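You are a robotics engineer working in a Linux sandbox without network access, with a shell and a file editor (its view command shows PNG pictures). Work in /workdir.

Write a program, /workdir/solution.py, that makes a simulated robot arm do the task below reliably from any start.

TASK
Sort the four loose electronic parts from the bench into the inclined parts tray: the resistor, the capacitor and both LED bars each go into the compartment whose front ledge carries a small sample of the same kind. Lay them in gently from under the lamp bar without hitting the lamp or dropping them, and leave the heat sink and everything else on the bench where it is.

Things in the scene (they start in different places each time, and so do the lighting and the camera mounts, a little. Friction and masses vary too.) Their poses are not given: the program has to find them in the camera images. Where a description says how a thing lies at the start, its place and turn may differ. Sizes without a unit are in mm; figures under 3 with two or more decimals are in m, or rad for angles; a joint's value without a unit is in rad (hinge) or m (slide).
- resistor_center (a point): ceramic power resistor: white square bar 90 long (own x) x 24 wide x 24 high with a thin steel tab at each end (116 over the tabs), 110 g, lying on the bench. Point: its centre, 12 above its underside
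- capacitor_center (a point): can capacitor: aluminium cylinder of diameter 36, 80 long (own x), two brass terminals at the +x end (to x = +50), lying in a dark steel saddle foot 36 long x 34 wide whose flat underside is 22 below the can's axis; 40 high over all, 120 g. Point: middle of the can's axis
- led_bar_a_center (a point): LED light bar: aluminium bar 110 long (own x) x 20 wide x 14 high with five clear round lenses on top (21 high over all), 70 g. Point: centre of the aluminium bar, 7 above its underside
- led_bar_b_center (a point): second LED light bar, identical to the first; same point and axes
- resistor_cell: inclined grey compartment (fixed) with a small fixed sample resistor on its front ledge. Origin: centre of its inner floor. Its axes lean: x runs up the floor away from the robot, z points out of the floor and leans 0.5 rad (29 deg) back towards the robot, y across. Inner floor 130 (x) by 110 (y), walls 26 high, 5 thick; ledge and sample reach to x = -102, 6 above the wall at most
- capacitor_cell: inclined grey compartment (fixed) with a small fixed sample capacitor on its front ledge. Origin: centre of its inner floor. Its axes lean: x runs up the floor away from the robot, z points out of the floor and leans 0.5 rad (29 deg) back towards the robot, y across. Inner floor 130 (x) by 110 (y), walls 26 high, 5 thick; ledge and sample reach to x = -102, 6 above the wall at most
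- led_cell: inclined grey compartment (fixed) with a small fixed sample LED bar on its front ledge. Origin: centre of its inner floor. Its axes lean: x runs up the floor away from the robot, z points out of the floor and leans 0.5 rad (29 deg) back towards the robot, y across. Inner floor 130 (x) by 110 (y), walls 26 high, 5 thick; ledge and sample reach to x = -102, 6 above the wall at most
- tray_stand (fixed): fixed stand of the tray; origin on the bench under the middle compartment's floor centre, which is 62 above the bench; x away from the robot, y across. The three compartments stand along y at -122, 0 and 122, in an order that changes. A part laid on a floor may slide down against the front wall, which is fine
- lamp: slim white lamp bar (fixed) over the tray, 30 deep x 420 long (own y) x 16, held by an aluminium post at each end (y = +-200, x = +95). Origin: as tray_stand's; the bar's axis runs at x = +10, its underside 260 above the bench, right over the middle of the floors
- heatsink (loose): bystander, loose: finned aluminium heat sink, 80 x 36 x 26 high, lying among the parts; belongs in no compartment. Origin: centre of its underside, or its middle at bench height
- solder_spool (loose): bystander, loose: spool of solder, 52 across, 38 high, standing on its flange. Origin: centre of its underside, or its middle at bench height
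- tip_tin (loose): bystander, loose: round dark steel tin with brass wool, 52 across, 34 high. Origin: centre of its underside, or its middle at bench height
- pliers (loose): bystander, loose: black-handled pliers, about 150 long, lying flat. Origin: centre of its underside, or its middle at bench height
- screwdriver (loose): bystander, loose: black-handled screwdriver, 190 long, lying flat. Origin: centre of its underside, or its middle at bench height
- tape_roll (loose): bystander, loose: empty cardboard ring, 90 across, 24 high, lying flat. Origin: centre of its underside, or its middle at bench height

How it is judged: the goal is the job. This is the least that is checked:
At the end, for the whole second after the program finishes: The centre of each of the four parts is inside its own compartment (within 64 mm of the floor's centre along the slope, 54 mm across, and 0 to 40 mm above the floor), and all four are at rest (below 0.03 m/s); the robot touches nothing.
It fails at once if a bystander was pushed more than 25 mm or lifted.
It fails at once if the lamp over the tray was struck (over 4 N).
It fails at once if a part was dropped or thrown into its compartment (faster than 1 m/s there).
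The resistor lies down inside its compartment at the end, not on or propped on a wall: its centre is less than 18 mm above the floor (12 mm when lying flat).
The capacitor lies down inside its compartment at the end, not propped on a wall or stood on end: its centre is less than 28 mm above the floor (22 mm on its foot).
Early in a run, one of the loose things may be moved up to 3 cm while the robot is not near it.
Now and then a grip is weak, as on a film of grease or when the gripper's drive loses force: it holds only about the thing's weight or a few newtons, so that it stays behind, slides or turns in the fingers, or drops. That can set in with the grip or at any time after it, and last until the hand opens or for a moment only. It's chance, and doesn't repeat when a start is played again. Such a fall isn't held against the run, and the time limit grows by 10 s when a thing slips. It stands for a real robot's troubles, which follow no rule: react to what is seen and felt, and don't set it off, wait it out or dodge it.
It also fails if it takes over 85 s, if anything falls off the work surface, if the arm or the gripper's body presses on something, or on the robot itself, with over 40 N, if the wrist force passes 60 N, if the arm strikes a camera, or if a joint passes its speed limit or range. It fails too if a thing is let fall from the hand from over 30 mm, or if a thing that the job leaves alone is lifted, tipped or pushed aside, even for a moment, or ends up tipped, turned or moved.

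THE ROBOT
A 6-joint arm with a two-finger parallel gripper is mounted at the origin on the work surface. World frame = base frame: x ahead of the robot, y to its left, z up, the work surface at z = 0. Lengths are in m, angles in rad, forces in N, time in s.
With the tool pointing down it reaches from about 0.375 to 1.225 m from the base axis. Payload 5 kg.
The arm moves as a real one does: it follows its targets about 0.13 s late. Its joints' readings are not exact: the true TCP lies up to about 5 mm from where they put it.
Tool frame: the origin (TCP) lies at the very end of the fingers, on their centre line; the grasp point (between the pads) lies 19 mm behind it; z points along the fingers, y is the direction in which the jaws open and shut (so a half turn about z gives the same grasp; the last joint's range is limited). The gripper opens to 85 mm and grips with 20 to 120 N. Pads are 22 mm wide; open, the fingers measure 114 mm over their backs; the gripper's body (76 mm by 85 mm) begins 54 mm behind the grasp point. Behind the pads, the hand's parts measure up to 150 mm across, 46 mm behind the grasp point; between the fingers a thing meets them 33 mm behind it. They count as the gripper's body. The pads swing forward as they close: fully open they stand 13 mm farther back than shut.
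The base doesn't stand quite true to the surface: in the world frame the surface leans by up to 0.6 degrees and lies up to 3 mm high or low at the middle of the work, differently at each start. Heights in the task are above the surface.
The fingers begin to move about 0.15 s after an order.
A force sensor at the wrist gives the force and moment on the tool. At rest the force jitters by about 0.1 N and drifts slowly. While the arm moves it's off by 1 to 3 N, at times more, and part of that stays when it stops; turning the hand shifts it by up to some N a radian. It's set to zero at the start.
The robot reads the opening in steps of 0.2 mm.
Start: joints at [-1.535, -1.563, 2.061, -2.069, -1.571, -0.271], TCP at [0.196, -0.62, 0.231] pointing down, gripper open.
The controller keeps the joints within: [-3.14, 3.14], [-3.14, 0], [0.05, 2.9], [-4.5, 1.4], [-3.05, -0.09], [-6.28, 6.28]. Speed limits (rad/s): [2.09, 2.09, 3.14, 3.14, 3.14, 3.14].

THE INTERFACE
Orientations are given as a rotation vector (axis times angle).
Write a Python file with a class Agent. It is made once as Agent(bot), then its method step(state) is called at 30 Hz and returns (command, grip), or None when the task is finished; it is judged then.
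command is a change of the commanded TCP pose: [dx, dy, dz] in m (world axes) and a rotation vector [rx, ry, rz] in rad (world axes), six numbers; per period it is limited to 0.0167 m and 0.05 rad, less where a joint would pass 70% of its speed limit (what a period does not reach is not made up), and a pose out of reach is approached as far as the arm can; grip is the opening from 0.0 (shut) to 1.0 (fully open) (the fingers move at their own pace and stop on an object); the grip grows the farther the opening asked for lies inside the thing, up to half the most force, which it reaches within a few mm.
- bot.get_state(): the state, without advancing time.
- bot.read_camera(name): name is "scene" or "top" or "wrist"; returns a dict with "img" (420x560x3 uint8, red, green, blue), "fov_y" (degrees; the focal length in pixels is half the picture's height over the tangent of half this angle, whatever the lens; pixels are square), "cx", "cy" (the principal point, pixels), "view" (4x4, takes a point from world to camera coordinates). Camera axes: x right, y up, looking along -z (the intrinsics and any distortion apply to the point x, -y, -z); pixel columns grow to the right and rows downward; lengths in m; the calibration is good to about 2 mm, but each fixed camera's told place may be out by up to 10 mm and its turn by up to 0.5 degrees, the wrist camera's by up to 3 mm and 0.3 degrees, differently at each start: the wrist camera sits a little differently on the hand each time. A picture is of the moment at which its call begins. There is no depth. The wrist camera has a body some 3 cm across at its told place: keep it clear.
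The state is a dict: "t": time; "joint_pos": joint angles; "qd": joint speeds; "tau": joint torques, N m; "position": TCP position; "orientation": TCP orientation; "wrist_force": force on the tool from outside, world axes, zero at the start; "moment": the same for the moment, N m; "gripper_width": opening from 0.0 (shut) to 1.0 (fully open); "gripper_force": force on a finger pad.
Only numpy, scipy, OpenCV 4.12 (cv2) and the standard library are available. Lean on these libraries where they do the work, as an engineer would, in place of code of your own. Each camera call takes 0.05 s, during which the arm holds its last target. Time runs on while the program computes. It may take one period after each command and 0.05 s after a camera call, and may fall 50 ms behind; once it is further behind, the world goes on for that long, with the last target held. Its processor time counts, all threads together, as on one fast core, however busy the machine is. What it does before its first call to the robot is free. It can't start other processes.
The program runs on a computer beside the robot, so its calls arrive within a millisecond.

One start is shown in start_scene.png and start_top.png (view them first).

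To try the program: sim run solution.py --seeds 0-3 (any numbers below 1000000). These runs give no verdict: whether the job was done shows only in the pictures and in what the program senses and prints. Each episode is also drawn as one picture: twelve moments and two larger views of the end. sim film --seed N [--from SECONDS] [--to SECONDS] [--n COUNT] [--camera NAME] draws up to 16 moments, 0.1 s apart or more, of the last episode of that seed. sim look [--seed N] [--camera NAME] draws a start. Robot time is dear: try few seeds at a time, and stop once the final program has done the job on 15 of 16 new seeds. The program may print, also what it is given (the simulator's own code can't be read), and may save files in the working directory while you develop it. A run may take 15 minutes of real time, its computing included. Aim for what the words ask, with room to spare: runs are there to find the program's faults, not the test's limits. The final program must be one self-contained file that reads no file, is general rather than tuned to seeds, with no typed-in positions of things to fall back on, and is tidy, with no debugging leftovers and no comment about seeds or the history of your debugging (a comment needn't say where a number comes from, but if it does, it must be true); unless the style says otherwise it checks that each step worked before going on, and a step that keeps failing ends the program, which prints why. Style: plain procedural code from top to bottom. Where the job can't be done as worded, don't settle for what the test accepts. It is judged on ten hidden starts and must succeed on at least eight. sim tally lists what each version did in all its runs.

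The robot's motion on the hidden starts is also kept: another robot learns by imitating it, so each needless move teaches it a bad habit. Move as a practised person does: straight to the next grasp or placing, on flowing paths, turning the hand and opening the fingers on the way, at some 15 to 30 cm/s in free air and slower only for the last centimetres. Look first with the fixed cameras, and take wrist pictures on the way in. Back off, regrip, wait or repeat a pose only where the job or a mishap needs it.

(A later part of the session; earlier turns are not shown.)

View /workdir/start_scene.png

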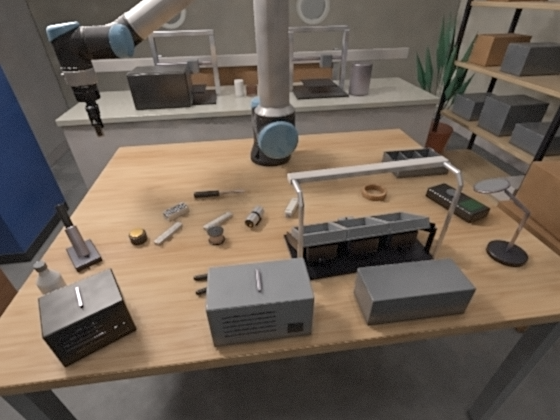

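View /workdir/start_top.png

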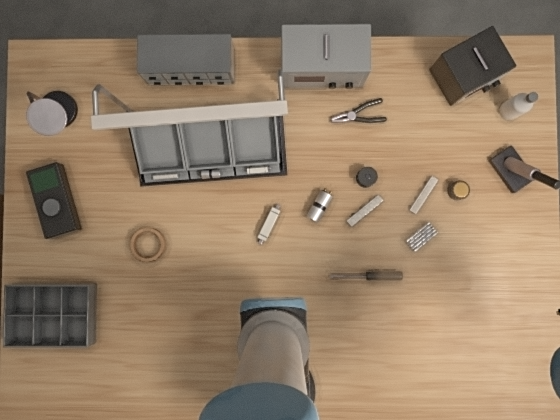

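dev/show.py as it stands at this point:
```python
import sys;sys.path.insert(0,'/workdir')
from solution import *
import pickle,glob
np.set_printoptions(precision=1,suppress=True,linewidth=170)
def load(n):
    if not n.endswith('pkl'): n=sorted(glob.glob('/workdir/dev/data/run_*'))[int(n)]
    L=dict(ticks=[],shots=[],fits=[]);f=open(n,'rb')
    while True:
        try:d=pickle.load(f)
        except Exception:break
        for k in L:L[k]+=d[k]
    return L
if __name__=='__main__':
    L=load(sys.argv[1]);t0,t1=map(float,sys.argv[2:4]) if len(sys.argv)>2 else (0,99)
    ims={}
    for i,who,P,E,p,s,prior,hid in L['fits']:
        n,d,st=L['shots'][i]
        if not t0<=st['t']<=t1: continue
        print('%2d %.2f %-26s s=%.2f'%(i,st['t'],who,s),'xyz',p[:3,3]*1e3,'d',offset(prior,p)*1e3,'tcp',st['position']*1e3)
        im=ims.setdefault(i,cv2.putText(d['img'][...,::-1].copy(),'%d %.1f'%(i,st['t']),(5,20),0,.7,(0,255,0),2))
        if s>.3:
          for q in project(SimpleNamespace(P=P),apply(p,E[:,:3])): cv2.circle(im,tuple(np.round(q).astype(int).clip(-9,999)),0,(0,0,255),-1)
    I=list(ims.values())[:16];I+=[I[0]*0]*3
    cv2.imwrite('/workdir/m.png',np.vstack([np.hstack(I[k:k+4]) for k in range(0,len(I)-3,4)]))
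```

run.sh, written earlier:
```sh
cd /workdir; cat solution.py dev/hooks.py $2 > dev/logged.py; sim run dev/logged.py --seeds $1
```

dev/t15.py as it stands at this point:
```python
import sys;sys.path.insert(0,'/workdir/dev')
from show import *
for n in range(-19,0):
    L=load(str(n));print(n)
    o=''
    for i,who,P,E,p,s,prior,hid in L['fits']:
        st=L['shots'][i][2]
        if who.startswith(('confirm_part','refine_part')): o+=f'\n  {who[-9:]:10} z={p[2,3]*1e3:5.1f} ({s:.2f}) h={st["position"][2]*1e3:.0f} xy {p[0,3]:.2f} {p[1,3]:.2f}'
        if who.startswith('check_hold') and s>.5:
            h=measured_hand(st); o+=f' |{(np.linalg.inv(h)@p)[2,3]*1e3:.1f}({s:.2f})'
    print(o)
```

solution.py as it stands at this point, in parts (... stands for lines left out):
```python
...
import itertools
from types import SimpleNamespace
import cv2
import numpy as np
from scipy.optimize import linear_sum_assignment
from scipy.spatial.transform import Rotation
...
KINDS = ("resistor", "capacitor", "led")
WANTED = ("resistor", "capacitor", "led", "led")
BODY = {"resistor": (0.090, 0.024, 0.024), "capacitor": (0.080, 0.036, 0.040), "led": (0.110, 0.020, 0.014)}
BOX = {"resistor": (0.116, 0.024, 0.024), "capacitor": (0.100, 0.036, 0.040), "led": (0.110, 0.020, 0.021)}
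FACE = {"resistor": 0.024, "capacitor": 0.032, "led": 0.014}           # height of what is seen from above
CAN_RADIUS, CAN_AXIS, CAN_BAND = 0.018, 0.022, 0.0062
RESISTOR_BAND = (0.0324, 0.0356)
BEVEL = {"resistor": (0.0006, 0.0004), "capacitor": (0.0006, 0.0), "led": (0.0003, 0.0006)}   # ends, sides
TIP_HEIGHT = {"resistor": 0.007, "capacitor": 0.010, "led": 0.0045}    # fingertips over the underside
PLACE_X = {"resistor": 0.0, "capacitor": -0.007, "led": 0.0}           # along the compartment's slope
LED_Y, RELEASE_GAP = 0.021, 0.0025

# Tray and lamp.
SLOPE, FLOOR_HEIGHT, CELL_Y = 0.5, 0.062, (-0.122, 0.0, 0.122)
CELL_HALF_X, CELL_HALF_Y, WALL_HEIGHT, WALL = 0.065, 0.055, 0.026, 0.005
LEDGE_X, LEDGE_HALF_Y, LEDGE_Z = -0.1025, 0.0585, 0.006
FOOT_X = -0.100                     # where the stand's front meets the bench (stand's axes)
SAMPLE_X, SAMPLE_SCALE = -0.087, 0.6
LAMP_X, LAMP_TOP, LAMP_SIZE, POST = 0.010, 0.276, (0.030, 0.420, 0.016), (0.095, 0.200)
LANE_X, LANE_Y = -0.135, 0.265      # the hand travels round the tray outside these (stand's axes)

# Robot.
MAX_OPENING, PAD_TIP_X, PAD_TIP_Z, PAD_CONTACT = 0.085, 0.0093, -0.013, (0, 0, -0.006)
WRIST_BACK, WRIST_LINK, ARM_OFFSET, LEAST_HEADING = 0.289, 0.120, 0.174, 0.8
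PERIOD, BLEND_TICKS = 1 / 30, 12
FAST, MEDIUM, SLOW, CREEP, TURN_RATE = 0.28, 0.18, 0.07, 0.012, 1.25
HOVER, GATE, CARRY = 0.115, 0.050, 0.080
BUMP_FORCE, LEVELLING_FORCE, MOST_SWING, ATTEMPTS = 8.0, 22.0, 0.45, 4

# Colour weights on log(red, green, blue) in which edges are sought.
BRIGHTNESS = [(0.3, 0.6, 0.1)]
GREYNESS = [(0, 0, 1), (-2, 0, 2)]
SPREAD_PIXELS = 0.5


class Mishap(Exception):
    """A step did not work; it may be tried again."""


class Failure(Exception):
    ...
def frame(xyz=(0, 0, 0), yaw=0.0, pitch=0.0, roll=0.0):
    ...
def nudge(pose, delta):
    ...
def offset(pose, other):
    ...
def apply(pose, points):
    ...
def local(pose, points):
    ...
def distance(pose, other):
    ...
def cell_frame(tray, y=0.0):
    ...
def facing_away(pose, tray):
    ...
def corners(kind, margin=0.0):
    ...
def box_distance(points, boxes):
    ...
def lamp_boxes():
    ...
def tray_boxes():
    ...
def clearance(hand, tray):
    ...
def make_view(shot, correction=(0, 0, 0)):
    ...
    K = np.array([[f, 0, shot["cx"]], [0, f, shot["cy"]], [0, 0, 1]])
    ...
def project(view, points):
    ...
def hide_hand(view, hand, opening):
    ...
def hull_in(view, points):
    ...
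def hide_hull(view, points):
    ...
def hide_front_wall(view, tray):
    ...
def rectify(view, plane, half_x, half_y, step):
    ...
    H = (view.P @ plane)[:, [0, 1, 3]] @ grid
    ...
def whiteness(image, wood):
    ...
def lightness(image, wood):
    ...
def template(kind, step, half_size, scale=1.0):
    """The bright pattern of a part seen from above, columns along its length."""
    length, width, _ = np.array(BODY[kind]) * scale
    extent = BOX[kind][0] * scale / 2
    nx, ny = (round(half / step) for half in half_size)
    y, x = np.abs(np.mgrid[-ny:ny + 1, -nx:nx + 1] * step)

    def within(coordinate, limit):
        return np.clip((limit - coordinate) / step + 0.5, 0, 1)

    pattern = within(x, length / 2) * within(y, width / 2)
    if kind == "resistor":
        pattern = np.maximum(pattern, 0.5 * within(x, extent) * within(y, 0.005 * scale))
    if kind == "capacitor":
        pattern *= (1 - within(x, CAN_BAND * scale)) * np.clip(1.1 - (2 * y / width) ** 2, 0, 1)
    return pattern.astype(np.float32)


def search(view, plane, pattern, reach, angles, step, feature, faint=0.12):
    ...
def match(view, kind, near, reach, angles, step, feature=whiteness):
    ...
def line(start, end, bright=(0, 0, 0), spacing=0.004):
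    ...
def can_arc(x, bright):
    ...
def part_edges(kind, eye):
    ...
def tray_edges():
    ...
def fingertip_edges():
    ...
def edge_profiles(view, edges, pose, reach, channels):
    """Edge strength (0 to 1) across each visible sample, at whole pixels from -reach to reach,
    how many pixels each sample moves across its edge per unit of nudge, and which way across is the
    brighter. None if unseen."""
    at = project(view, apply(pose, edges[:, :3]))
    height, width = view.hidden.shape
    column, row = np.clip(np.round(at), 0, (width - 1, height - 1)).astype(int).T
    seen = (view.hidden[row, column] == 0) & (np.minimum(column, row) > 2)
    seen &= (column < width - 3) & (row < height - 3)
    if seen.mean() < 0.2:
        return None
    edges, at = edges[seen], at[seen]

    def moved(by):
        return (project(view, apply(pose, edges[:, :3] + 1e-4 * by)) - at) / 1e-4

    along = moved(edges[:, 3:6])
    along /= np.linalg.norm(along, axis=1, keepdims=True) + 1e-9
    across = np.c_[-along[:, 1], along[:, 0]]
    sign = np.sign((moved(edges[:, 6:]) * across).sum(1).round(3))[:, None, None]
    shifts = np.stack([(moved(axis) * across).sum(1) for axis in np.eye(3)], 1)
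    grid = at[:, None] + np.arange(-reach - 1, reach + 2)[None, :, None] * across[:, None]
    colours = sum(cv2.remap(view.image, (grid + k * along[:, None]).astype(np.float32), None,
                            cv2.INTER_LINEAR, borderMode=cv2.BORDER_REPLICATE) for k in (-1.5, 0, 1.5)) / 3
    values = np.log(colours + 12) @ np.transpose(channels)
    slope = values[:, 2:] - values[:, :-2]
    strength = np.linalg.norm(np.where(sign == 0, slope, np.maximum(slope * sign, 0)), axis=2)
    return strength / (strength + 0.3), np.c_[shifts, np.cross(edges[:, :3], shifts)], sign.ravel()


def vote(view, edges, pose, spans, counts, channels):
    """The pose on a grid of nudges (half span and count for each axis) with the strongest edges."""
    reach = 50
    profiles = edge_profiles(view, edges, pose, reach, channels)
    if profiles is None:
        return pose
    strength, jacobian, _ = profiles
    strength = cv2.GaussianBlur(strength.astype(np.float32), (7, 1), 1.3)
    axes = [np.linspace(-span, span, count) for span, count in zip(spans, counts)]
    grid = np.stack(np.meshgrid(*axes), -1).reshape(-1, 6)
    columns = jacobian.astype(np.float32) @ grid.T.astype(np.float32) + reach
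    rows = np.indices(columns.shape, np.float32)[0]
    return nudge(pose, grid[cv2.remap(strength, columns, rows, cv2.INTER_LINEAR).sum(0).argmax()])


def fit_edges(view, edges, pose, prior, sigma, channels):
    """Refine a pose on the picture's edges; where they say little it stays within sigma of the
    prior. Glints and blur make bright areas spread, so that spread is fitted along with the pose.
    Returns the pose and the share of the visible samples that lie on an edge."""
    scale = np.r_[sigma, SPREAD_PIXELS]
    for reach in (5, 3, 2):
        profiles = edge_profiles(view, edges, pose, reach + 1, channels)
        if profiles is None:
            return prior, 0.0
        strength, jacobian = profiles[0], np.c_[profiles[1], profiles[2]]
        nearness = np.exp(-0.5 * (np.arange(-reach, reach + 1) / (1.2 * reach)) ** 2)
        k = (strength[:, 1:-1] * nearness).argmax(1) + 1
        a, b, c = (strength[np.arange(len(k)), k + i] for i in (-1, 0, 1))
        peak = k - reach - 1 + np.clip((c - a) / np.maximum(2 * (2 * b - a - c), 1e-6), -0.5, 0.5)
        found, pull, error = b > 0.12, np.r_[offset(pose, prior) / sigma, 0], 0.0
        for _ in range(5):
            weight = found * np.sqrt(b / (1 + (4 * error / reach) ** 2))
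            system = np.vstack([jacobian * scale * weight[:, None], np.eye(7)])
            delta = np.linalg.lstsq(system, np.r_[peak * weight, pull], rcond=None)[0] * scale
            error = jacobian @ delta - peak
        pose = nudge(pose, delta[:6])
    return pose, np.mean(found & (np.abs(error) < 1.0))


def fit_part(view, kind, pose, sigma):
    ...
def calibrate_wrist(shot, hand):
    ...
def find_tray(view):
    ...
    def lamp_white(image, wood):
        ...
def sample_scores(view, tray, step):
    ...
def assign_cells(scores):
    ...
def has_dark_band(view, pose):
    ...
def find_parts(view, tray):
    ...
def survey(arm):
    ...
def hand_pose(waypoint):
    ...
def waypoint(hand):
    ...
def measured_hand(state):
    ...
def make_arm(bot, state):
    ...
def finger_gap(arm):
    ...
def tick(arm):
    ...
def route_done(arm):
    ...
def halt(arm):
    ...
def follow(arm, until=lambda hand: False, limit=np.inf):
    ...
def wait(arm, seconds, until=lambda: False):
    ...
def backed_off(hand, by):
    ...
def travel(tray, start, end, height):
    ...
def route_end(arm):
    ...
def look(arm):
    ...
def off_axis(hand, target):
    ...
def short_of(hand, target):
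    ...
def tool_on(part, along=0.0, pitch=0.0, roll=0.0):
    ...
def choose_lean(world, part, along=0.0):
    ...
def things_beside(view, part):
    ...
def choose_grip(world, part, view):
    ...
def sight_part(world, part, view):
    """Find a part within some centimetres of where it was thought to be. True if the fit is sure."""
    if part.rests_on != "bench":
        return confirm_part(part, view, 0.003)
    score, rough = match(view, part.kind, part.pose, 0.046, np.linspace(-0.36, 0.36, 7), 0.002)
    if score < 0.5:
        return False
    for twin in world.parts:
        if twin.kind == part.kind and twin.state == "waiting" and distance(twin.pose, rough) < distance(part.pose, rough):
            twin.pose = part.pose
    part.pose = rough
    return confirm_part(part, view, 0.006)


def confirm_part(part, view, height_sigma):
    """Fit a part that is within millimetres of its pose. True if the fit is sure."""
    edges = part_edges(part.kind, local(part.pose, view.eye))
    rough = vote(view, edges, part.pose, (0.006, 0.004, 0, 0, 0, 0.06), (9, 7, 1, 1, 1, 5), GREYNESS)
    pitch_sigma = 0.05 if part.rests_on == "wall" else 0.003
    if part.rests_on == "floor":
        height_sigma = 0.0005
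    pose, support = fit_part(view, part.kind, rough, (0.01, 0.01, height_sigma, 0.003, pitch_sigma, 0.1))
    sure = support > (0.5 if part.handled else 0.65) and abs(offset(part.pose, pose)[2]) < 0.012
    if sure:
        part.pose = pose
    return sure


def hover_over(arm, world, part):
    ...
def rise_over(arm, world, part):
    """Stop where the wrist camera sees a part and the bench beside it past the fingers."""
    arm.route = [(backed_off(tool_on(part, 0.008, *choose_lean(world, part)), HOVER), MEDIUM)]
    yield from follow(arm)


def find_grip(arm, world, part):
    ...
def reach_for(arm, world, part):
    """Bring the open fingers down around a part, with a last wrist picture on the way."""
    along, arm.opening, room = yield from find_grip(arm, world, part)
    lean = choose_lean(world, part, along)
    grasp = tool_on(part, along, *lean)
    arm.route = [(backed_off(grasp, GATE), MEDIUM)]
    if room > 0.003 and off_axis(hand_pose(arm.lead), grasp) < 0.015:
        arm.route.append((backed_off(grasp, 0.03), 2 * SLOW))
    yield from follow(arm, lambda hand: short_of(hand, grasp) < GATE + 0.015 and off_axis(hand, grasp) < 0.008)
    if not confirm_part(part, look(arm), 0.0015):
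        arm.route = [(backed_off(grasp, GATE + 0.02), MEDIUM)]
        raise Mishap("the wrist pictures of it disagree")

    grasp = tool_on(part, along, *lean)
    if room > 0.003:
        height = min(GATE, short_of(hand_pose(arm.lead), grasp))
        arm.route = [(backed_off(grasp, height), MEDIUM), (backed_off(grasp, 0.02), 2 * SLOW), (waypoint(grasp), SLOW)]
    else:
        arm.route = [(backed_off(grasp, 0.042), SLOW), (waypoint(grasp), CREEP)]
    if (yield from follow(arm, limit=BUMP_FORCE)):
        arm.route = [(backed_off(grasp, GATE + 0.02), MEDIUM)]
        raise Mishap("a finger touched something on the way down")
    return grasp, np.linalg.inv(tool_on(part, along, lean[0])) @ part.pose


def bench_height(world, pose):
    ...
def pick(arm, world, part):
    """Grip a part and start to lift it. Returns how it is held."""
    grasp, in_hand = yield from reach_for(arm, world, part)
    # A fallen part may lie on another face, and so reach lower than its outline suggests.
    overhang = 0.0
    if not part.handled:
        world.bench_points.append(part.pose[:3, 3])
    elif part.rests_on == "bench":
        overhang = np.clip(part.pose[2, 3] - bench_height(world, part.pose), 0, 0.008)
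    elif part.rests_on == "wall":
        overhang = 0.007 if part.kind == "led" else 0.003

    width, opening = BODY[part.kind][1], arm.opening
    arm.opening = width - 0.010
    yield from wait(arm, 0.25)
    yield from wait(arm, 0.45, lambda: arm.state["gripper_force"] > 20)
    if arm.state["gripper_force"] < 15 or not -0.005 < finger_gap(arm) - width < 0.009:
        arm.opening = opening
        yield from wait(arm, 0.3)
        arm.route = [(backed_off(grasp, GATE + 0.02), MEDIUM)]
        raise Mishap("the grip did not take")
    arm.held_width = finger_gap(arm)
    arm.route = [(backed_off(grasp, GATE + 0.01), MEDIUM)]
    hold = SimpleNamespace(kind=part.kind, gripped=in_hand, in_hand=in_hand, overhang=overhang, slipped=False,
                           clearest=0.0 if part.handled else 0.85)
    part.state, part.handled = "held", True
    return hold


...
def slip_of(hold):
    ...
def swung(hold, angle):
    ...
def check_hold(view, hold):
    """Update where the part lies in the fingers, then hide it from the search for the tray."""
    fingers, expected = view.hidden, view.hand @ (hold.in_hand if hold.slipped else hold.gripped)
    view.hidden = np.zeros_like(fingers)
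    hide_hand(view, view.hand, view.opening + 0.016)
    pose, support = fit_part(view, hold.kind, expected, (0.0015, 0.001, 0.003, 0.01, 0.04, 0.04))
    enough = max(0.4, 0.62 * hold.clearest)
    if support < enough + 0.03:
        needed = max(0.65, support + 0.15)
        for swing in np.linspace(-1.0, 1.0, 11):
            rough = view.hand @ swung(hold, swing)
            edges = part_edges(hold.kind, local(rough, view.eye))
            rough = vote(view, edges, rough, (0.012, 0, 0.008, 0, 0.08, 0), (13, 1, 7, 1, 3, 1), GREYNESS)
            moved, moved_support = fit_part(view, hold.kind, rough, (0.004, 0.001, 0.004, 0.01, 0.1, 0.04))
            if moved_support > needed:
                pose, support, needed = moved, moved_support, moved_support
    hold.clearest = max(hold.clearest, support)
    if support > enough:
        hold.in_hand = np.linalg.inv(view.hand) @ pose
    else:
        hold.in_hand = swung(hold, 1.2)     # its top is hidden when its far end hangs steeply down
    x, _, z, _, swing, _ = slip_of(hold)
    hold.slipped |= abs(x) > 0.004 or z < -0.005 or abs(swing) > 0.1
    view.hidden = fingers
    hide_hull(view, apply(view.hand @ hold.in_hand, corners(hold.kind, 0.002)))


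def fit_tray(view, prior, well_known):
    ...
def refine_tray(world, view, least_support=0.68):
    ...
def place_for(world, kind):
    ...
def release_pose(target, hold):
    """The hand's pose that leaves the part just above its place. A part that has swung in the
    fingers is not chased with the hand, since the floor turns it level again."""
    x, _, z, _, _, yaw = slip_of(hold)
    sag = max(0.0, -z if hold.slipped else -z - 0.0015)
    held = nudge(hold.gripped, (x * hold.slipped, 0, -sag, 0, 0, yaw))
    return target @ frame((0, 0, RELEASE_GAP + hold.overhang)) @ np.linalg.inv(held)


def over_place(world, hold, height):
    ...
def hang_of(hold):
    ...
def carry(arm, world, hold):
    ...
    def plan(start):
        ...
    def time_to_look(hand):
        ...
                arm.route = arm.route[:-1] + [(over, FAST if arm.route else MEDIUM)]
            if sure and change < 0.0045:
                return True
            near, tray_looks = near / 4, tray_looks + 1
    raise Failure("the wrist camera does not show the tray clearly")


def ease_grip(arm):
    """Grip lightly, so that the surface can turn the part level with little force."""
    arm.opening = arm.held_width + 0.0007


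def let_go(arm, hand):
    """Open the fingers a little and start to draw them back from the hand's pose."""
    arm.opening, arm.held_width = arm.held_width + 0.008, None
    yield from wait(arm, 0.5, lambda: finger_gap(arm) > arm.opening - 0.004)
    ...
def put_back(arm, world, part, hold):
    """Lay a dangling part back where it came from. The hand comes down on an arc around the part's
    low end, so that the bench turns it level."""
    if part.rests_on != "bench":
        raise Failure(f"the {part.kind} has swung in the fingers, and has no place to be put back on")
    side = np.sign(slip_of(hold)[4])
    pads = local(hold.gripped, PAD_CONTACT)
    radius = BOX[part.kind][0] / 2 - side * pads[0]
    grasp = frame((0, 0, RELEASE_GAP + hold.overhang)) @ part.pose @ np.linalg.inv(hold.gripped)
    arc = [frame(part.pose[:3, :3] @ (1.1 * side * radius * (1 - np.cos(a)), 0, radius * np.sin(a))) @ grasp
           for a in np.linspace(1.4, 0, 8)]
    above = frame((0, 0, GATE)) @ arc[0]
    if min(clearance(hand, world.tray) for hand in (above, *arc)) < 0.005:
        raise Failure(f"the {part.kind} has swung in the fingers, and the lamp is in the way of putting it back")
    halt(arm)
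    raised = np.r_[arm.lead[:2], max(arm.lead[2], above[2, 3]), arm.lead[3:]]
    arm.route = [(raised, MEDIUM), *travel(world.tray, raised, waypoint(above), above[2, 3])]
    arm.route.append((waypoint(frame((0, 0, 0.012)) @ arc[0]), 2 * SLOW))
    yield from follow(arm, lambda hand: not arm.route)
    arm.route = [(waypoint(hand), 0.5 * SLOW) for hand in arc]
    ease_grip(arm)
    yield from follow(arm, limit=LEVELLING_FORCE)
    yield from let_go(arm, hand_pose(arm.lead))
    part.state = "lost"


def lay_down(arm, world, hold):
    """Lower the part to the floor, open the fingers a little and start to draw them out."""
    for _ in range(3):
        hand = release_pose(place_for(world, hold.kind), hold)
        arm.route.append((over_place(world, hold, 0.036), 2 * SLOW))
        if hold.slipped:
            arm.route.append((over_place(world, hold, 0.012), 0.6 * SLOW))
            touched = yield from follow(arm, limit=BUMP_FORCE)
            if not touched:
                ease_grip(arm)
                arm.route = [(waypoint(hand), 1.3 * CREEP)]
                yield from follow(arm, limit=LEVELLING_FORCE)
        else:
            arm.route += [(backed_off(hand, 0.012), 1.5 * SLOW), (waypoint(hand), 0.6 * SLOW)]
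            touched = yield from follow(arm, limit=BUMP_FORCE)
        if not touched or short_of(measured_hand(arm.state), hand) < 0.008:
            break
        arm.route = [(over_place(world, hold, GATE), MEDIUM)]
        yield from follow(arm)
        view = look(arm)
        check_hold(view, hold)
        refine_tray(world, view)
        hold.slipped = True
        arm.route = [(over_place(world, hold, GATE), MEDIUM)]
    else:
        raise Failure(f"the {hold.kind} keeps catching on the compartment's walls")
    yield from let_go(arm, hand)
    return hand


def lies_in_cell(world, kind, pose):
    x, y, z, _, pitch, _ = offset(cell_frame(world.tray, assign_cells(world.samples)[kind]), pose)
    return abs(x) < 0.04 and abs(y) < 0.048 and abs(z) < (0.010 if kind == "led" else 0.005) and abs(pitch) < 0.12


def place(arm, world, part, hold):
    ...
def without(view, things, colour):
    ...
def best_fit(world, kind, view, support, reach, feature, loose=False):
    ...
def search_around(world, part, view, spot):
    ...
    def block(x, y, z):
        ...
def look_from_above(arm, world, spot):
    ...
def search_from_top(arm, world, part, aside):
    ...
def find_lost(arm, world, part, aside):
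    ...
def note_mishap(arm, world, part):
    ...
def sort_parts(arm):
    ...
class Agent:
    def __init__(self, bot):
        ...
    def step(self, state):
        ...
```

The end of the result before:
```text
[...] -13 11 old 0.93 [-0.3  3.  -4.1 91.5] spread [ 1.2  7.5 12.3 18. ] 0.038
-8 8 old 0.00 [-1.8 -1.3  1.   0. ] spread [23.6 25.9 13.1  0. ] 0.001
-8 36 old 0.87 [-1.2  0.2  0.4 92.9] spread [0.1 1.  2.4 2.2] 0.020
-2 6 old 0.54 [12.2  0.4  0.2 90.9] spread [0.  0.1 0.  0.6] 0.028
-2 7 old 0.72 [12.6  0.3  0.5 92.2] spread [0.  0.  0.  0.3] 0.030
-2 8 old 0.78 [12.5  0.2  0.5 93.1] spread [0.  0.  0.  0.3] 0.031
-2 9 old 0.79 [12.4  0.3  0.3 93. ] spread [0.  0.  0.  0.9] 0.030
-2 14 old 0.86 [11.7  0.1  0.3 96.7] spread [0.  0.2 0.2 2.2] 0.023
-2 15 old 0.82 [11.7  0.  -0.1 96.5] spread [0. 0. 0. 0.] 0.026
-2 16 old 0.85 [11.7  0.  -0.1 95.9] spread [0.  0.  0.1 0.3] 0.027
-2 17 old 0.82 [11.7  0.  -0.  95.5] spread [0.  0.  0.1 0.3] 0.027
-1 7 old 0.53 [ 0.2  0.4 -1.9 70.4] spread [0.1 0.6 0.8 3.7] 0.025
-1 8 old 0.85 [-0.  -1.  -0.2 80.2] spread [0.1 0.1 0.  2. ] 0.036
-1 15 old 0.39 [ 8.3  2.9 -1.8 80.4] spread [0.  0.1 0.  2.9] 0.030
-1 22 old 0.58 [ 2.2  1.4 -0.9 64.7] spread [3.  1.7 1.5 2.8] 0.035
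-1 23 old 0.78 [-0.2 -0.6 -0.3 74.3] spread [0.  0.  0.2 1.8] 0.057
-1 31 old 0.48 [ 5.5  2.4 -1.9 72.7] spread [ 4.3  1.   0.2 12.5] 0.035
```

```bash
cd /workdir && cat > dev/t17.py <<'E'
import sys;sys.path.insert(0,'/workdir/dev')
from show import *
for n in ('-4','-1'):
    L=load(n);T=L['ticks']
    F=np.array([np.linalg.norm(s['wrist_force']) for s,_,_ in T]);k=F.argmax()
    t=T[k][0]['t']
    cell=[f[4] for f in L['fits'] if f[1]=='refine_tray' and L['shots'][f[0]][2]['t']<t][-1]
    print(n)
    for s,sent,op in T[k-8:k+12]: print('%.2f'%s['t'],local(cell,s['position'])*1e3,local(cell,sent[:3])*1e3,s['wrist_force']@cell[:3,:3],s['moment']@cell[:3,:3]*10,'%.1f %.1f %.1f'%(op*1e3,s['gripper_width']*85,s['gripper_force']))
E
python3 dev/t17.py; cat dev/s2.py
```

```text
-4
8.54 [-8.1 21.  13.2] [-8.  21.   8.2] [-0.4  0.2 -1.1] [ 0.1 11.  -0.1] 10.0 17.6 63.6
8.57 [-8.1 21.  11.9] [-8.  21.   7.7] [-0.5 -0.  -0.7] [ 0.  11.1 -0.1] 10.0 17.6 63.6
8.61 [-8.1 21.  10.7] [-8.  21.   7.3] [-1.2  0.1  2.1] [ 0.1 11.  -0.1] 10.0 17.6 64.0
8.64 [-8.1 21.   9.8] [-8.  21.   7.1] [-1.4  0.3  4.8] [ 0.2 11.  -0.1] 10.0 17.6 64.3
8.68 [-8.  21.   9.1] [-8. 21.  7.] [-2.1  0.2  7. ] [ 0.2 10.9 -0.1] 25.8 17.6 64.5
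8.71 [-8.  21.   8.5] [-8. 21.  7.] [-2.3 -0.1  8.8] [ 0.2 11.  -0.1] 25.8 17.6 64.7
8.74 [-7.9 21.   8.1] [-8. 21.  7.] [-8.1 -0.4 38.8] [-1.3 28.4 -0.1] 25.8 17.6 68.2
8.78 [-7.8 21.   8. ] [-8. 21.  7.] [-10.7  -0.5  51. ] [-1.4 35.3 -0.1] 25.8 17.6 69.6
8.81 [-7.7 21.   8. ] [-8. 21.  7.] [-11.5  -0.8  55.8] [-2.1 37.9 -0.2] 25.8 17.6 70.2
8.84 [-7.7 21.   8. ] [-8. 21.  7.] [-2.1  0.7  8.4] [ 0.4 12.2 -0.2] 25.8 19.1 26.4
8.88 [-7.9 21.   7.5] [-8.  21.   7.1] [-0.   0.4  0.2] [ 0.3  9.9 -0.2] 25.8 23.7 0.0
8.91 [-8.  21.   7.3] [-8.  21.   7.4] [-0.1  0.2  0.2] [ 0.1 10.  -0.2] 25.8 25.6 0.0
8.94 [-8.  21.   7.2] [-8. 21.  8.] [-0.   0.2  0.1] [ 0.  10.  -0.1] 25.8 25.8 0.0
8.97 [-8.  21.   7.2] [-8.  21.   8.9] [-0.   0.3  0.1] [ 0.   9.9 -0.1] 25.8 25.8 0.0
9.01 [-8.  21.   7.3] [-8.  21.  10.2] [-0.1  0.1 -0. ] [ 0.   9.9 -0.1] 25.8 25.8 0.0
9.04 [-8.  21.   7.6] [-8. 21. 12.] [ 0.3  0.3 -0. ] [ 0.   9.9 -0.1] 25.8 25.8 0.0
9.07 [-8.  20.9  8.1] [-8.  21.  14.3] [ 0.3  0.5 -0.4] [ 0.   9.8 -0.1] 25.8 25.8 0.0
9.11 [-8.1 21.   9. ] [-8.  21.  17.1] [ 0.   0.1 -0.5] [ 0.1  9.9 -0.1] 25.8 25.8 0.0
9.14 [-8.1 21.  10.2] [-8.  21.  20.5] [ 0.2  0.1 -0.9] [ 0.2  9.9 -0.1] 25.8 25.8 0.0
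9.18 [-8.1 21.  11.8] [-8.  21.  24.5] [-0.  -0.2 -0.6] [ 0.2 10.  -0.1] 25.8 25.8 0.0
-1
15.01 [ -0.1 143.   20.5] [ -0.  143.   11.8] [ 0.2 -0.1 -0.6] [ 0.1 11.1  0.1] 10.0 17.6 58.7
15.04 [ -0.1 143.   18.4] [ -0.  143.   10.7] [ 0.1 -0.4 -0.7] [ 0.1 11.1  0.1] 10.0 17.6 58.7
15.07 [ -0.1 143.   16.5] [ -0.  143.    9.7] [ 0.4 -0.7 -0.9] [ 0.1 11.1  0. ] 10.0 17.6 58.7
15.11 [ -0.1 143.   14.7] [ -0.  143.    8.9] [ 0.4 -0.3 -0.8] [ 0.1 11.2  0.1] 10.0 17.6 58.7
15.14 [ -0.1 143.   13.2] [ -0.  143.    8.2] [ 0.2 -0.1 -0.7] [ 0.1 11.   0.1] 10.0 17.6 58.7
15.18 [ -0.1 143.   11.9] [ -0.  143.    7.7] [-0.1  0.1 -0.8] [ 0.1 11.   0. ] 10.0 17.6 58.7
15.21 [ -0.1 143.   10.7] [ -0.  143.    7.3] [-0.1 -0.4 -0.9] [ 0.1 11.1  0. ] 10.0 17.6 58.7
15.24 [ -0.1 143.    9.9] [ -0.1 143.   12.9] [-8.9 -2.9 47.7] [-8.2 36.7  0.2] 10.0 17.6 64.1
15.28 [  0.3 143.1   9.7] [ -0.1 143.   12.9] [-12.4  -3.1  71. ] [-9.  47.4  0.1] 25.6 17.6 66.9
15.31 [  0.4 143.2  10. ] [ -0.1 143.   12.9] [-2.7 -0.4 24.1] [-0.5 18.9  0.1] 25.6 17.6 61.6
15.34 [  0.2 143.2  10.5] [ -0.1 143.   12.9] [-0.3 -0.3 -0.6] [-0.1 11.5  0.1] 25.6 17.6 58.7
15.38 [ -0.  143.1  11.1] [ -0.1 143.   12.9] [-0.4 -0.2 -0.2] [-0.  11.3  0.1] 25.6 17.6 58.7
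15.41 [ -0.1 143.1  11.7] [ -0.1 143.   12.9] [ 0.  -0.3  0.1] [ 0.  11.1  0.2] 25.6 17.6 58.7
15.44 [ -0.1 143.   12.1] [ -0.1 143.   12.9] [ 0.  -0.5  0.1] [ 0.1 11.1  0.2] 25.6 19.1 23.7
15.47 [ -0.1 143.   12.4] [ -0.1 143.   13. ] [ 0.4 -0.3  0.5] [ 0.1 10.1  0.1] 25.6 23.4 0.0
15.51 [ -0.  143.   12.6] [ -0.1 143.   13.3] [ 0.2 -0.1  0.3] [ 0.2 10.   0.1] 25.6 25.4 0.0
15.54 [ -0.  143.   12.7] [ -0.1 143.   13.8] [ 0.3 -0.2  0.2] [ 0.2 10.   0.2] 25.6 25.6 0.0
15.57 [ -0.1 143.   12.8] [ -0.1 143.   14.8] [ 0.1 -0.3  0.1] [ 0.1 10.1  0.1] 25.6 25.6 0.0
15.61 [ -0.1 143.   13. ] [ -0.1 143.   16.2] [ 0.2 -0.1  0.1] [ 0.1 10.1  0.2] 25.6 25.6 0.0
15.64 [ -0.1 143.   13.4] [ -0.  143.   18.1] [-0.1 -0.1 -0.1] [ 0.1 10.1  0.1] 25.6 25.6 0.0

_pl=place
def place(arm,world,part,hold):
    arm.dev=SimpleNamespace(part=part,t=arm.state['t'],first=not getattr(part,'dev',0),o=None,f=[],hold=hold)
    part.dev=1
    yield from _pl(arm,world,part,hold)
_cg=choose_grip
def choose_grip(w,p,v):
    a,o,r=_cg(w,p,v); return (min(a,-.02) if not getattr(p,'dev',0) else a),o,r
_ch=check_hold
def check_hold(v,h):
    _ch(v,h); print('   dev: slip',h.kind,slip_of(h)*1e3,h.slipped)
def SABOTAGE(s,st,r):
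    a=s.arm;d=getattr(a,'dev',None)
    if d is None or not d.first or not a.held_width: return r
    t=st['t']-d.t
    if t<.1: return r
    if d.o is None: d.o=BODY[d.part.kind][1]-.0004
    d.f.append(round(st['gripper_force'],1))
    if t<1.7:
        if t>.3: d.o+=np.clip((st['gripper_force']-2.5)*.0000028,-.0001,.0001)
        return r[0],d.o/.085
    if d.f[0]>=0: print('   dev: force',d.f[::3]); d.f[0]=-1
    return r
```

```bash
cd /workdir && cat > dev/t18.py <<'E'
import sys;sys.path.insert(0,'/workdir/dev')
from show import *
for n in range(-19,0):
    T=load(str(n))['ticks']
    for k in range(1,len(T)-14):
        s,_,op=T[k]
        if op>T[k-1][2] and s['gripper_force']>30 and op-s['gripper_width']*.085<.003:
            print(n,'cmd %.1f'%(op*1e3),[(round(t[0]['gripper_width']*85,1),round(t[0]['gripper_force'])) for t in T[k:k+16:2]])
    print(n,{(round(T[k][0]['gripper_width']*85,1),round(T[k][0]['gripper_force'])) for k in range(1,len(T)) if T[k][2]>T[k-1][2] and T[k][0]['gripper_force']>30})
E
python3 dev/t18.py
```

```text
-19 {(18.2, 59), (34.1, 60), (22.6, 58)}
-18 {(18.2, 59), (34.1, 60), (18.2, 61), (22.6, 58)}
-17 {(22.6, 59), (18.0, 61), (34.1, 60), (18.2, 61)}
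-16 {(22.6, 59), (34.1, 60), (18.2, 60), (18.0, 59)}
-15 {(32.5, 61), (18.0, 59)}
-14 {(18.2, 60)}
-13 set()
-12 {(22.3, 61)}
-11 {(18.0, 60), (22.6, 59), (18.2, 60)}
-10 {(18.2, 59), (34.1, 60), (21.7, 64), (18.0, 59)}
-9 set()
-8 {(18.0, 60), (22.3, 65), (34.1, 61)}
-7 set()
-6 {(22.6, 59), (18.2, 59), (34.1, 60), (18.0, 59)}
-5 {(22.6, 59), (18.0, 61), (18.0, 60), (34.5, 42)}
-4 {(17.6, 65), (34.1, 60), (22.3, 60), (18.0, 59)}
-3 {(22.6, 59), (18.2, 59), (34.1, 60)}
-2 cmd 23.3 [(22.6, 60), (22.6, 60), (22.6, 60), (23.4, 24), (23.4, 23), (23.4, 23), (23.4, 24), (23.4, 24)]
-2 {(22.6, 60)}
-1 {(22.6, 59), (34.1, 60), (17.6, 67), (18.0, 59)}
```

```bash
cd /workdir && python3 - <<'E'
s=open('solution.py').read()
def rep(a,b):
    global s
    assert s.count(a)==1,(s.count(a),a)
    s=s.replace(a,b)
# undo the spread term
rep('''-reach to reach,
    how many pixels each sample moves across its edge per unit of nudge, and which way across is the
    brighter. None if unseen."""''','''-reach to reach,
    and how many pixels each sample moves across its edge per unit of nudge. None if unseen."""''')
rep(", sign.ravel()\n","\n")
rep("strength, jacobian, _ = profiles","strength, jacobian = profiles")
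rep('''    prior. Glints and blur make bright areas spread, so that spread is fitted along with the pose.
    Returns the pose and the share of the visible samples that lie on an edge."""
    scale = np.r_[sigma, SPREAD_PIXELS]
''','''    prior. Returns the pose and the share of the visible samples that lie on an edge."""
''')
rep("profiles[0], np.c_[profiles[1], profiles[2]]","profiles")
rep("np.r_[offset(pose, prior) / sigma, 0]","offset(pose, prior) / sigma")
rep("[jacobian * scale * weight[:, None], np.eye(7)]","[jacobian * sigma * weight[:, None], np.eye(6)]")
rep("[0] * scale\n            error","[0] * sigma\n            error")
rep("delta[:6])","delta)")
rep("SPREAD_PIXELS = 0.5\n","")
# height in the part's vote
old=s[s.index("def confirm_part("):s.index("    pose, support = fit_part(view, part.kind, rough, (0.01, 0.01, height_sigma, 0.003, pitch_sigma")]
rep(old,'''def confirm_part(part, view, height_sigma):
    """Fit a part that is within millimetres of its pose. True if the fit is sure."""
    height_span, pitch_sigma = 0.006, 0.05 if part.rests_on == "wall" else 0.003
    if part.rests_on == "floor":
        height_span, height_sigma = 0.0, 0.0005
    edges = part_edges(part.kind, local(part.pose, view.eye))
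    rough = vote(view, edges, part.pose, (0.006, 0.004, height_span, 0, 0, 0.06), (9, 7, 5, 1, 1, 5), GREYNESS)
''')
rep("if not confirm_part(part, look(arm), 0.0015):","if not confirm_part(part, look(arm), 0.003):")
# sag
rep("overhang=overhang, slipped=False,\n                           clearest=","overhang=overhang, sag=0.0,\n                           slipped=False, clearest=")
rep('''    hold.slipped |= abs(x)''','''    if support > 0.75:
        hold.sag = max(hold.sag, -z)        # pictures against the tray tend to show too little
    hold.slipped |= abs(x)''')
rep("sag = max(0.0, -z if hold.slipped else -z - 0.0015)","sag = max(hold.sag, -z)")
rep("LED_Y, RELEASE_GAP = 0.021, 0.0025","PAD_STIFFNESS = {\"resistor\": 45e3, \"capacitor\": 32e3, \"led\": 33e3}     # grip force per metre of squeeze\nLED_Y, RELEASE_GAP = 0.021, 0.0025")
rep('''def ease_grip(arm):
    """Grip lightly, so that the surface can turn the part level with little force."""
    arm.opening = arm.held_width + 0.0007
''','''def ease_grip(arm, hold):
    """Grip lightly, so that the part gives way in the fingers when it meets a surface."""
    arm.opening = finger_gap(arm) + (arm.state["gripper_force"] - LIGHT_GRIP) / PAD_STIFFNESS[hold.kind]
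''')
rep("BUMP_FORCE, LEVELLING_FORCE, MOST_SWING, ATTEMPTS = 8.0, 22.0, 0.45, 4","BUMP_FORCE, LEVELLING_FORCE, LIGHT_GRIP = 8.0, 22.0, 14.0\nSQUEEZE, MOST_SWING, ATTEMPTS = 0.010, 0.45, 4")
rep("    ease_grip(arm)\n    yield from follow(arm, limit=LEVELLING_FORCE)\n    yield from let_go","    ease_grip(arm, hold)\n    yield from follow(arm, limit=LEVELLING_FORCE)\n    yield from let_go")
rep("arm.opening = width - 0.010","arm.opening = width - SQUEEZE")
old=s[s.index("        if hold.slipped:\n            arm.route.append((over_place(world, hold, 0.012)"):s.index("        yield from follow(arm)\n        view = look(arm)\n        check_hold(view, hold)\n        refine_tray")]
rep(old,'''        if hold.slipped:
            arm.route.append((over_place(world, hold, 0.012), 0.6 * SLOW))
            touched = yield from follow(arm, limit=BUMP_FORCE)
            if not touched:
                ease_grip(arm, hold)
                arm.route = [(waypoint(hand), 1.3 * CREEP)]
                yield from follow(arm, limit=LEVELLING_FORCE)
        else:
            arm.route += [(backed_off(hand, 0.012), 1.5 * SLOW), (waypoint(hand), 0.55 * SLOW)]
            touched = yield from follow(arm, lambda now: short_of(now, hand) < 0.023, BUMP_FORCE)
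            if not touched:
                ease_grip(arm, hold)
                touched = yield from follow(arm, limit=BUMP_FORCE)
        if not touched or short_of(measured_hand(arm.state), hand) < 0.008:
            break
        arm.opening, arm.route = arm.held_width - SQUEEZE, [(over_place(world, hold, GATE), MEDIUM)]
''')
open('solution.py','w').write(s)
E
cat > dev/t19.py <<'E'
import sys;sys.path.insert(0,'/workdir/dev')
from show import *
for n in range(-19,0):
    L=load(str(n))
    for i,who,P,E,p,s,prior,hid in L['fits']:
        st=L['shots'][i][2]
        if who.startswith('place'):
            c=[f[4] for f in L['fits'] if f[1]=='refine_tray' and f[0]<=i and f[5]>.62][-1]
            print(n,who,'%.2f'%s,offset(c,p)*1e3)
        if who.startswith(('confirm_part','refine_part')) and s>.6:
            v=make_view(L['shots'][i][1]);v.P=P;v.hidden=hid;v.eye=-np.linalg.solve(P[:,:3],P[:,3])
            kind=who.split(':')[1]
            for dz in (-.004,.004):
                part=SimpleNamespace(kind=kind,pose=p@frame((.002,.001,dz)),rests_on='bench',handled=False)
                ok=confirm_part(part,v,.003); d=offset(p,part.pose)*1e3
                if not ok or abs(d[:3]).max()>1.2: print('      ',n,i,who,dz,ok,d,'h',round(st['position'][2],3))
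E
OMP_NUM_THREADS=1 python3 dev/t19.py
```

```text
-19 place:led 0.81 [  -9.3 -101.6    0.2    0.1   39.3   12.2]
-19 place:resistor 0.91 [-8.6 -1.   1.6 -0.  16.5 -9.2]
-19 place:capacitor 0.85 [-25.9 124.    0.2  -0.6  13.8   0.3]
-18 place:capacitor 0.66 [-25.7 119.9  -0.2   0.2   3.3 -29.3]
-18 place:led 0.92 [-5.2 21.   4.  -0.  48.2 -3.3]
-18 place:resistor 0.92 [  -8.1 -123.1    1.6   -0.    22.    -7.7]
-18 place:led 0.92 [ -5.9 -20.4   5.1  -0.   63.2  -4.1]
-17 place:led 0.89 [ -8.  143.    3.8   0.  -26.    6.4]
-17 place:resistor 0.92 [-8.  -0.1  1.4 -0.  16.6 14.2]
-17 place:led 0.78 [-15.9 100.4   1.7  -0.   21.3   2. ]
-17 place:capacitor 0.87 [ -25.1 -120.1   -1.2   -0.4   11.2   -0.4]
-16 place:resistor 0.96 [-8.5 -0.4  1.8  0.  22.7 -2.6]
-16 place:capacitor 0.80 [-26.  120.7   0.3   0.7  12.7  -8.5]
-16 place:led 0.99 [ -10.8 -101.5    2.8   -0.1   50.    -6. ]
-16 place:led 0.88 [ -11.1 -142.4    4.2   -0.1   60.3   -3.3]
       -15 2 confirm_part:capacitor -0.004 True [ 0.6  0.1 -1.5 -0.  -0.1  1.2] h 0.129
       -15 2 confirm_part:capacitor 0.004 True [ 0.8  0.1 -2.  -0.  -0.2  0.9] h 0.129
-15 place:capacitor 0.92 [-25.1   0.   -1.3   0.    2.3   0. ]
       -15 9 confirm_part:led 0.004 True [-0.8  0.   1.5 -0.   0.6 -1.3] h 0.064
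-15 place:led 1.00 [ -14.9 -101.6    5.6   -0.    -5.1    1.2]
-14 place:led 1.00 [ -15.2 -101.4    5.3    0.   -18.8   -3.8]
-14 place:led 0.91 [ -13.5 -141.6    6.9   -0.     6.3    4.2]
       -13 2 confirm_part:capacitor 0.004 True [ 0.6  0.1 -1.7 -0.  -0.2 -2.3] h 0.129
       -13 13 confirm_part:led -0.004 False [ 2.  1. -4. -0.  0.  0.] h 0.131
       -13 13 confirm_part:led 0.004 False [ 2.  1.  4. -0.  0.  0.] h 0.131
       -13 14 confirm_part:led 0.004 False [ 2.  1.  4. -0. -0. -0.] h 0.081
-12 place:resistor 0.90 [-8.2 -0.1  1.7 -0.  20.5 -2.5]
       -12 23 confirm_part:capacitor 0.004 True [ -0.8   0.2   1.6   0.    0.4 -10.1] h 0.118
-11 place:led 0.97 [-7.4 21.   5.9 -0.  26.9 -1.8]
-11 place:resistor 0.92 [  -8.2 -122.1    1.8   -0.    23.5    2.6]
-11 place:led 0.97 [ -7.3 -20.6   6.2  -0.   42.9  -2. ]
-10 place:resistor 0.95 [-8.3 -0.1  3.3  0.  -2.2 -3. ]
-10 place:capacitor 0.90 [-24.9 120.   -1.1   0.7   3.2   4.7]
-10 place:led 1.00 [ -16.3 -101.3    7.1   -0.    -4.6    0.9]
-10 place:led 0.98 [ -16.9 -143.     8.3   -0.1   -6.2   -2.3]
-8 place:resistor 0.96 [ -8.3 121.7   1.1  -0.    3.1 -10.7]
-8 place:led 1.00 [ -15.  -100.9    2.3    0.   -23.7   -0. ]
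-8 place:led 0.86 [ -18.8 -143.     2.3    0.   -20.1   -3. ]
-8 place:capacitor 0.36 [-24.5   5.1  -2.7  -0.3   6.  150.6]
-6 place:led 0.76 [   8.3 -101.9    3.1    0.    -1.7   -6.4]
-6 place:resistor 0.88 [-8.1 -0.2  0.9  0.  13.2 -2.5]
-6 place:capacitor 0.94 [-25.7 121.6  -0.3   0.    9.8   1.1]
-6 place:led 0.98 [ -13.5 -142.6    3.7   -0.     3.    -5.2]
-5 place:resistor 0.89 [  -8.5 -122.2    2.2    0.    24.     4.1]
-5 place:capacitor 0.94 [-26.   -2.9  -0.1  -0.1  18.7  -2. ]
-5 place:led 0.72 [ 12.  142.    2.   -0.    1.4  -3.3]
-5 place:led 0.72 [-17.2 100.4   1.9   0.   -3.5  -4.8]
-4 place:led 0.88 [-19.8  20.9   5.5  -0.   -5.4  -2.6]
-4 place:led 0.95 [-15.5 -21.5   6.6  -0.1  -7.1  -0.9]
-4 place:capacitor 0.87 [-25.5 121.8  -0.3  -0.   12.8  -0.6]
-4 place:resistor 0.82 [  -7.8 -121.7    1.1    0.    11.1   11.4]
-3 place:capacitor 0.94 [-25.5  -2.2  -1.   -0.1  16.4   5.6]
-3 place:led 0.81 [-17.5 142.7   1.9  -0.   -7.6   0.9]
-3 place:led 0.84 [-18.2 100.7   2.7   0.  -14.6  -0.8]
-3 place:resistor 0.91 [  -8.3 -121.5    1.6    0.    21.6    3. ]
-2 place:resistor 0.65 [ -3.7   0.1  -1.8   0.2  79.2 -27.2]
       -1 2 confirm_part:capacitor -0.004 False [ 2.  1. -4.  0.  0.  0.] h 0.128
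       -1 2 confirm_part:capacitor 0.004 True [ 0.5  1.4 -1.6 -0.  -0.  33.7] h 0.128
       -1 4 confirm_part:capacitor -0.004 True [ 0.3 -0.  -1.5 -0.   0.   0. ] h 0.067
       -1 4 confirm_part:capacitor 0.004 True [ 0.4 -0.  -1.7 -0.   0.   0.1] h 0.067
-1 place:capacitor 0.90 [ -26.  -122.2    1.2   -0.     5.7   -2. ]
       -1 12 confirm_part:led -0.004 True [ 0.5 -0.2 -5.6  0.   0.  -0.7] h 0.073
       -1 12 confirm_part:led 0.004 True [ 0.5 -0.2 -5.4  0.   0.1 -0.7] h 0.073
-1 place:led 0.89 [-11.9 142.4   3.7  -0.  -12.   -7.2]
       -1 19 confirm_part:resistor -0.004 True [ 0.3 -0.  -1.3  0.   0.   0.3] h 0.064
       -1 19 confirm_part:resistor 0.004 True [ 0.4 -0.  -1.4  0.  -0.   0.2] h 0.064
-1 place:resistor 0.75 [ -8.3  -0.2   3.1  -0.    3.4 -12.8]
       -1 26 confirm_part:led -0.004 True [ 0.4 -0.1 -1.7  0.  -0.3  0.1] h 0.067
       -1 26 confirm_part:led 0.004 True [ 0.4 -0.1 -1.7  0.  -0.3  0.1] h 0.067
-1 place:led 0.98 [-13.3 101.    6.2  -0.   11.3  -9.6]
```

```bash
cd /workdir && python3 - <<'E'
s=open('solution.py').read()
def rep(a,b):
    global s
    assert s.count(a)==1,(s.count(a),a)
    s=s.replace(a,b)
rep('''    return abs(x) < 0.04 and abs(y) < 0.048 and abs(z) < (0.010 if kind == "led" else 0.005) and abs(pitch) < 0.12
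''','''    most_z, most_pitch = (0.010, 0.11) if kind == "led" else (0.005, 0.06)     # LED bars are fitted less closely
    return abs(x) < 0.04 and abs(y) < 0.048 and abs(z) < most_z and abs(pitch) < most_pitch
''')
rep("(0.5 if part.handled else 0.65)","(0.5 if part.handled else 0.6)")
open('solution.py','w').write(s)
E
for s in 12 14 15; do bash dev/run.sh $s; done; cat dev/peaks.py; python3 dev/peaks.py -3 -2 -1; python3 dev/t15.py | tail -36
```

```text
seed 12: ran (31.98 s, 0.45 s of it while the program computed)
  peaks (forces smoothed over 0.04 s; joint_speed as a share of its limit): {'wrist_N': 10.18, 'joint_speed': 0.48}
  printed:
    /workdir/dev/data/run_1799223097211.pkl
    9.2 s: led lies in its compartment
    14.8 s: led lies in its compartment
    22.2 s: capacitor lies in its compartment
    30.3 s: resistor lies in its compartment
seed 12 drawn, picture: /workdir/pics/film_28_12.png
1 run
seed 14: ran (29.72 s, 0.39 s of it while the program computed)
  peaks (forces smoothed over 0.04 s; joint_speed as a share of its limit): {'wrist_N': 11.15, 'joint_speed': 0.53}
  printed:
    /workdir/dev/data/run_1799223130303.pkl
    8.3 s: resistor lies in its compartment
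    14.8 s: led lies in its compartment
    20.5 s: led lies in its compartment
    28.0 s: capacitor lies in its compartment
seed 14 drawn, picture: /workdir/pics/film_29_14.png
1 run
seed 15: ran (33.66 s, 0.42 s of it while the program computed)
  peaks (forces smoothed over 0.04 s; joint_speed as a share of its limit): {'wrist_N': 9.86, 'joint_speed': 0.52}
  printed:
    /workdir/dev/data/run_1799223164060.pkl
    9.0 s: capacitor lies in its compartment
    15.5 s: led lies in its compartment
    23.2 s: resistor lies in its compartment
    32.0 s: led lies in its compartment
seed 15 drawn, picture: /workdir/pics/film_30_15.png
1 run
import sys;sys.path.insert(0,'dev')
from show import *
for n in sys.argv[1:]:
    L=load(n);T=L['ticks'];print(n)
    tray=[f[4] for f in L['fits'] if f[1]=='refine_tray' and f[5]>.62][-1]
    for k,(st,sent,o) in enumerate(T):
        if np.linalg.norm(st['wrist_force'])>6 and not(k>6 and T[k-6][0]['gripper_force']<5 and st['gripper_force']>3 and st['position'][2]<.025 and np.linalg.norm(st['wrist_force'])<25):
            print('%.2f'%st['t'],st['position']*1e3,'cell',local(tray,st['position'])*1e3,'%.1f %.1f %.1f'%(o*1e3,st['gripper_width']*85,st['gripper_force']),st['wrist_force']@tray[:3,:3],st['moment']*100)
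-3
  _part:led  z=  4.2 (0.72) h=111 xy 0.47 -0.02
  _part:led  z=  2.0 (0.85) h=73 xy 0.47 -0.02 |9.3(0.95) |7.8(0.73) |4.8(0.72) |5.9(0.64)
  :resistor  z= -2.5 (0.94) h=113 xy 0.54 -0.20
  :resistor  z= -4.5 (0.84) h=64 xy 0.54 -0.20 |6.9(0.70) |6.6(0.86) |6.0(0.80) |6.2(0.79)
  _part:led  z=  0.7 (1.00) h=113 xy 0.55 -0.35
  _part:led  z= -3.1 (1.00) h=67 xy 0.55 -0.35 |8.2(1.00) |8.5(1.00) |8.1(0.97) |6.1(0.67) |3.4(0.67) |3.4(0.69)
-3

  _part:led  z=  6.2 (1.00) h=124 xy 0.50 -0.44
  _part:led  z=  5.7 (1.00) h=75 xy 0.50 -0.44 |5.5(0.94) |6.4(0.85) |5.9(0.89) |3.5(0.83) |3.9(0.87)
  _part:led  z=  2.2 (1.00) h=113 xy 0.45 0.09
  _part:led  z=  3.0 (1.00) h=68 xy 0.45 0.09 |6.6(0.90) |4.6(0.86)
  capacitor  z=  2.6 (0.86) h=118 xy 0.54 -0.22
  capacitor  z=  2.5 (0.89) h=67 xy 0.54 -0.21 |10.3(0.80) |11.0(0.87) |11.0(0.80) |10.9(0.78)
  :resistor  z=  5.3 (0.97) h=116 xy 0.57 -0.41
  :resistor  z=  5.0 (0.96) h=76 xy 0.57 -0.41 |7.8(0.80) |8.3(0.82) |7.5(0.84)
-2

  :resistor  z=  1.6 (0.94) h=121 xy 0.58 -0.31
  :resistor  z=  1.8 (0.87) h=72 xy 0.58 -0.31 |7.5(0.62) |7.9(0.82) |7.1(0.82) |7.3(0.84)
  _part:led  z=  7.1 (1.00) h=111 xy 0.44 0.08
  _part:led  z= -0.3 (0.99) h=75 xy 0.44 0.08 |4.8(0.98) |5.1(0.82)
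  _part:led  z=  0.1 (1.00) h=112 xy 0.43 -0.15
  _part:led  z=  0.7 (1.00) h=62 xy 0.43 -0.15 |6.8(1.00) |3.2(0.90)
  capacitor  z= -0.8 (0.94) h=119 xy 0.66 -0.24
  capacitor  z= -0.5 (0.87) h=72 xy 0.65 -0.24 |9.0(0.89) |9.3(0.88) |9.0(0.92) |9.0(0.92)
-1

  capacitor  z= -6.9 (0.62) h=128 xy 0.42 -0.31
  capacitor  z= -6.7 (0.82) h=59 xy 0.42 -0.31 |8.7(0.82) |9.3(0.89) |9.1(0.81) |9.1(0.86) |9.4(0.81)
  _part:led  z=  4.7 (0.70) h=111 xy 0.47 -0.02
  _part:led  z= -1.6 (1.00) h=73 xy 0.47 -0.02 |6.7(0.90) |6.0(0.83) |4.3(0.72) |4.8(0.67) |4.9(0.84)
  :resistor  z= -2.1 (0.87) h=113 xy 0.54 -0.20
  :resistor  z= -5.6 (0.93) h=69 xy 0.54 -0.20 |7.7(0.62) |5.5(0.75) |5.1(0.80) |5.3(0.77)
  _part:led  z=  0.6 (0.99) h=113 xy 0.55 -0.35
  _part:led  z= -4.8 (1.00) h=68 xy 0.55 -0.35 |6.7(1.00) |7.0(1.00) |6.6(0.93) |5.2(0.79) |2.4(0.74) |3.2(0.74)
Traceback (most recent call last):
  File "/workdir/dev/peaks.py", line 5, in <module>
    tray=[f[4] for f in L['fits'] if f[1]=='refine_tray' and f[5]>.62][-1]
         ~~~~~~~~~~~~~~~~~~~~~~~~~~~~~~~~~~~~~~~~~~~~~~~~~~~~~~~~~~~~~^^^^
IndexError: list index out of range
```

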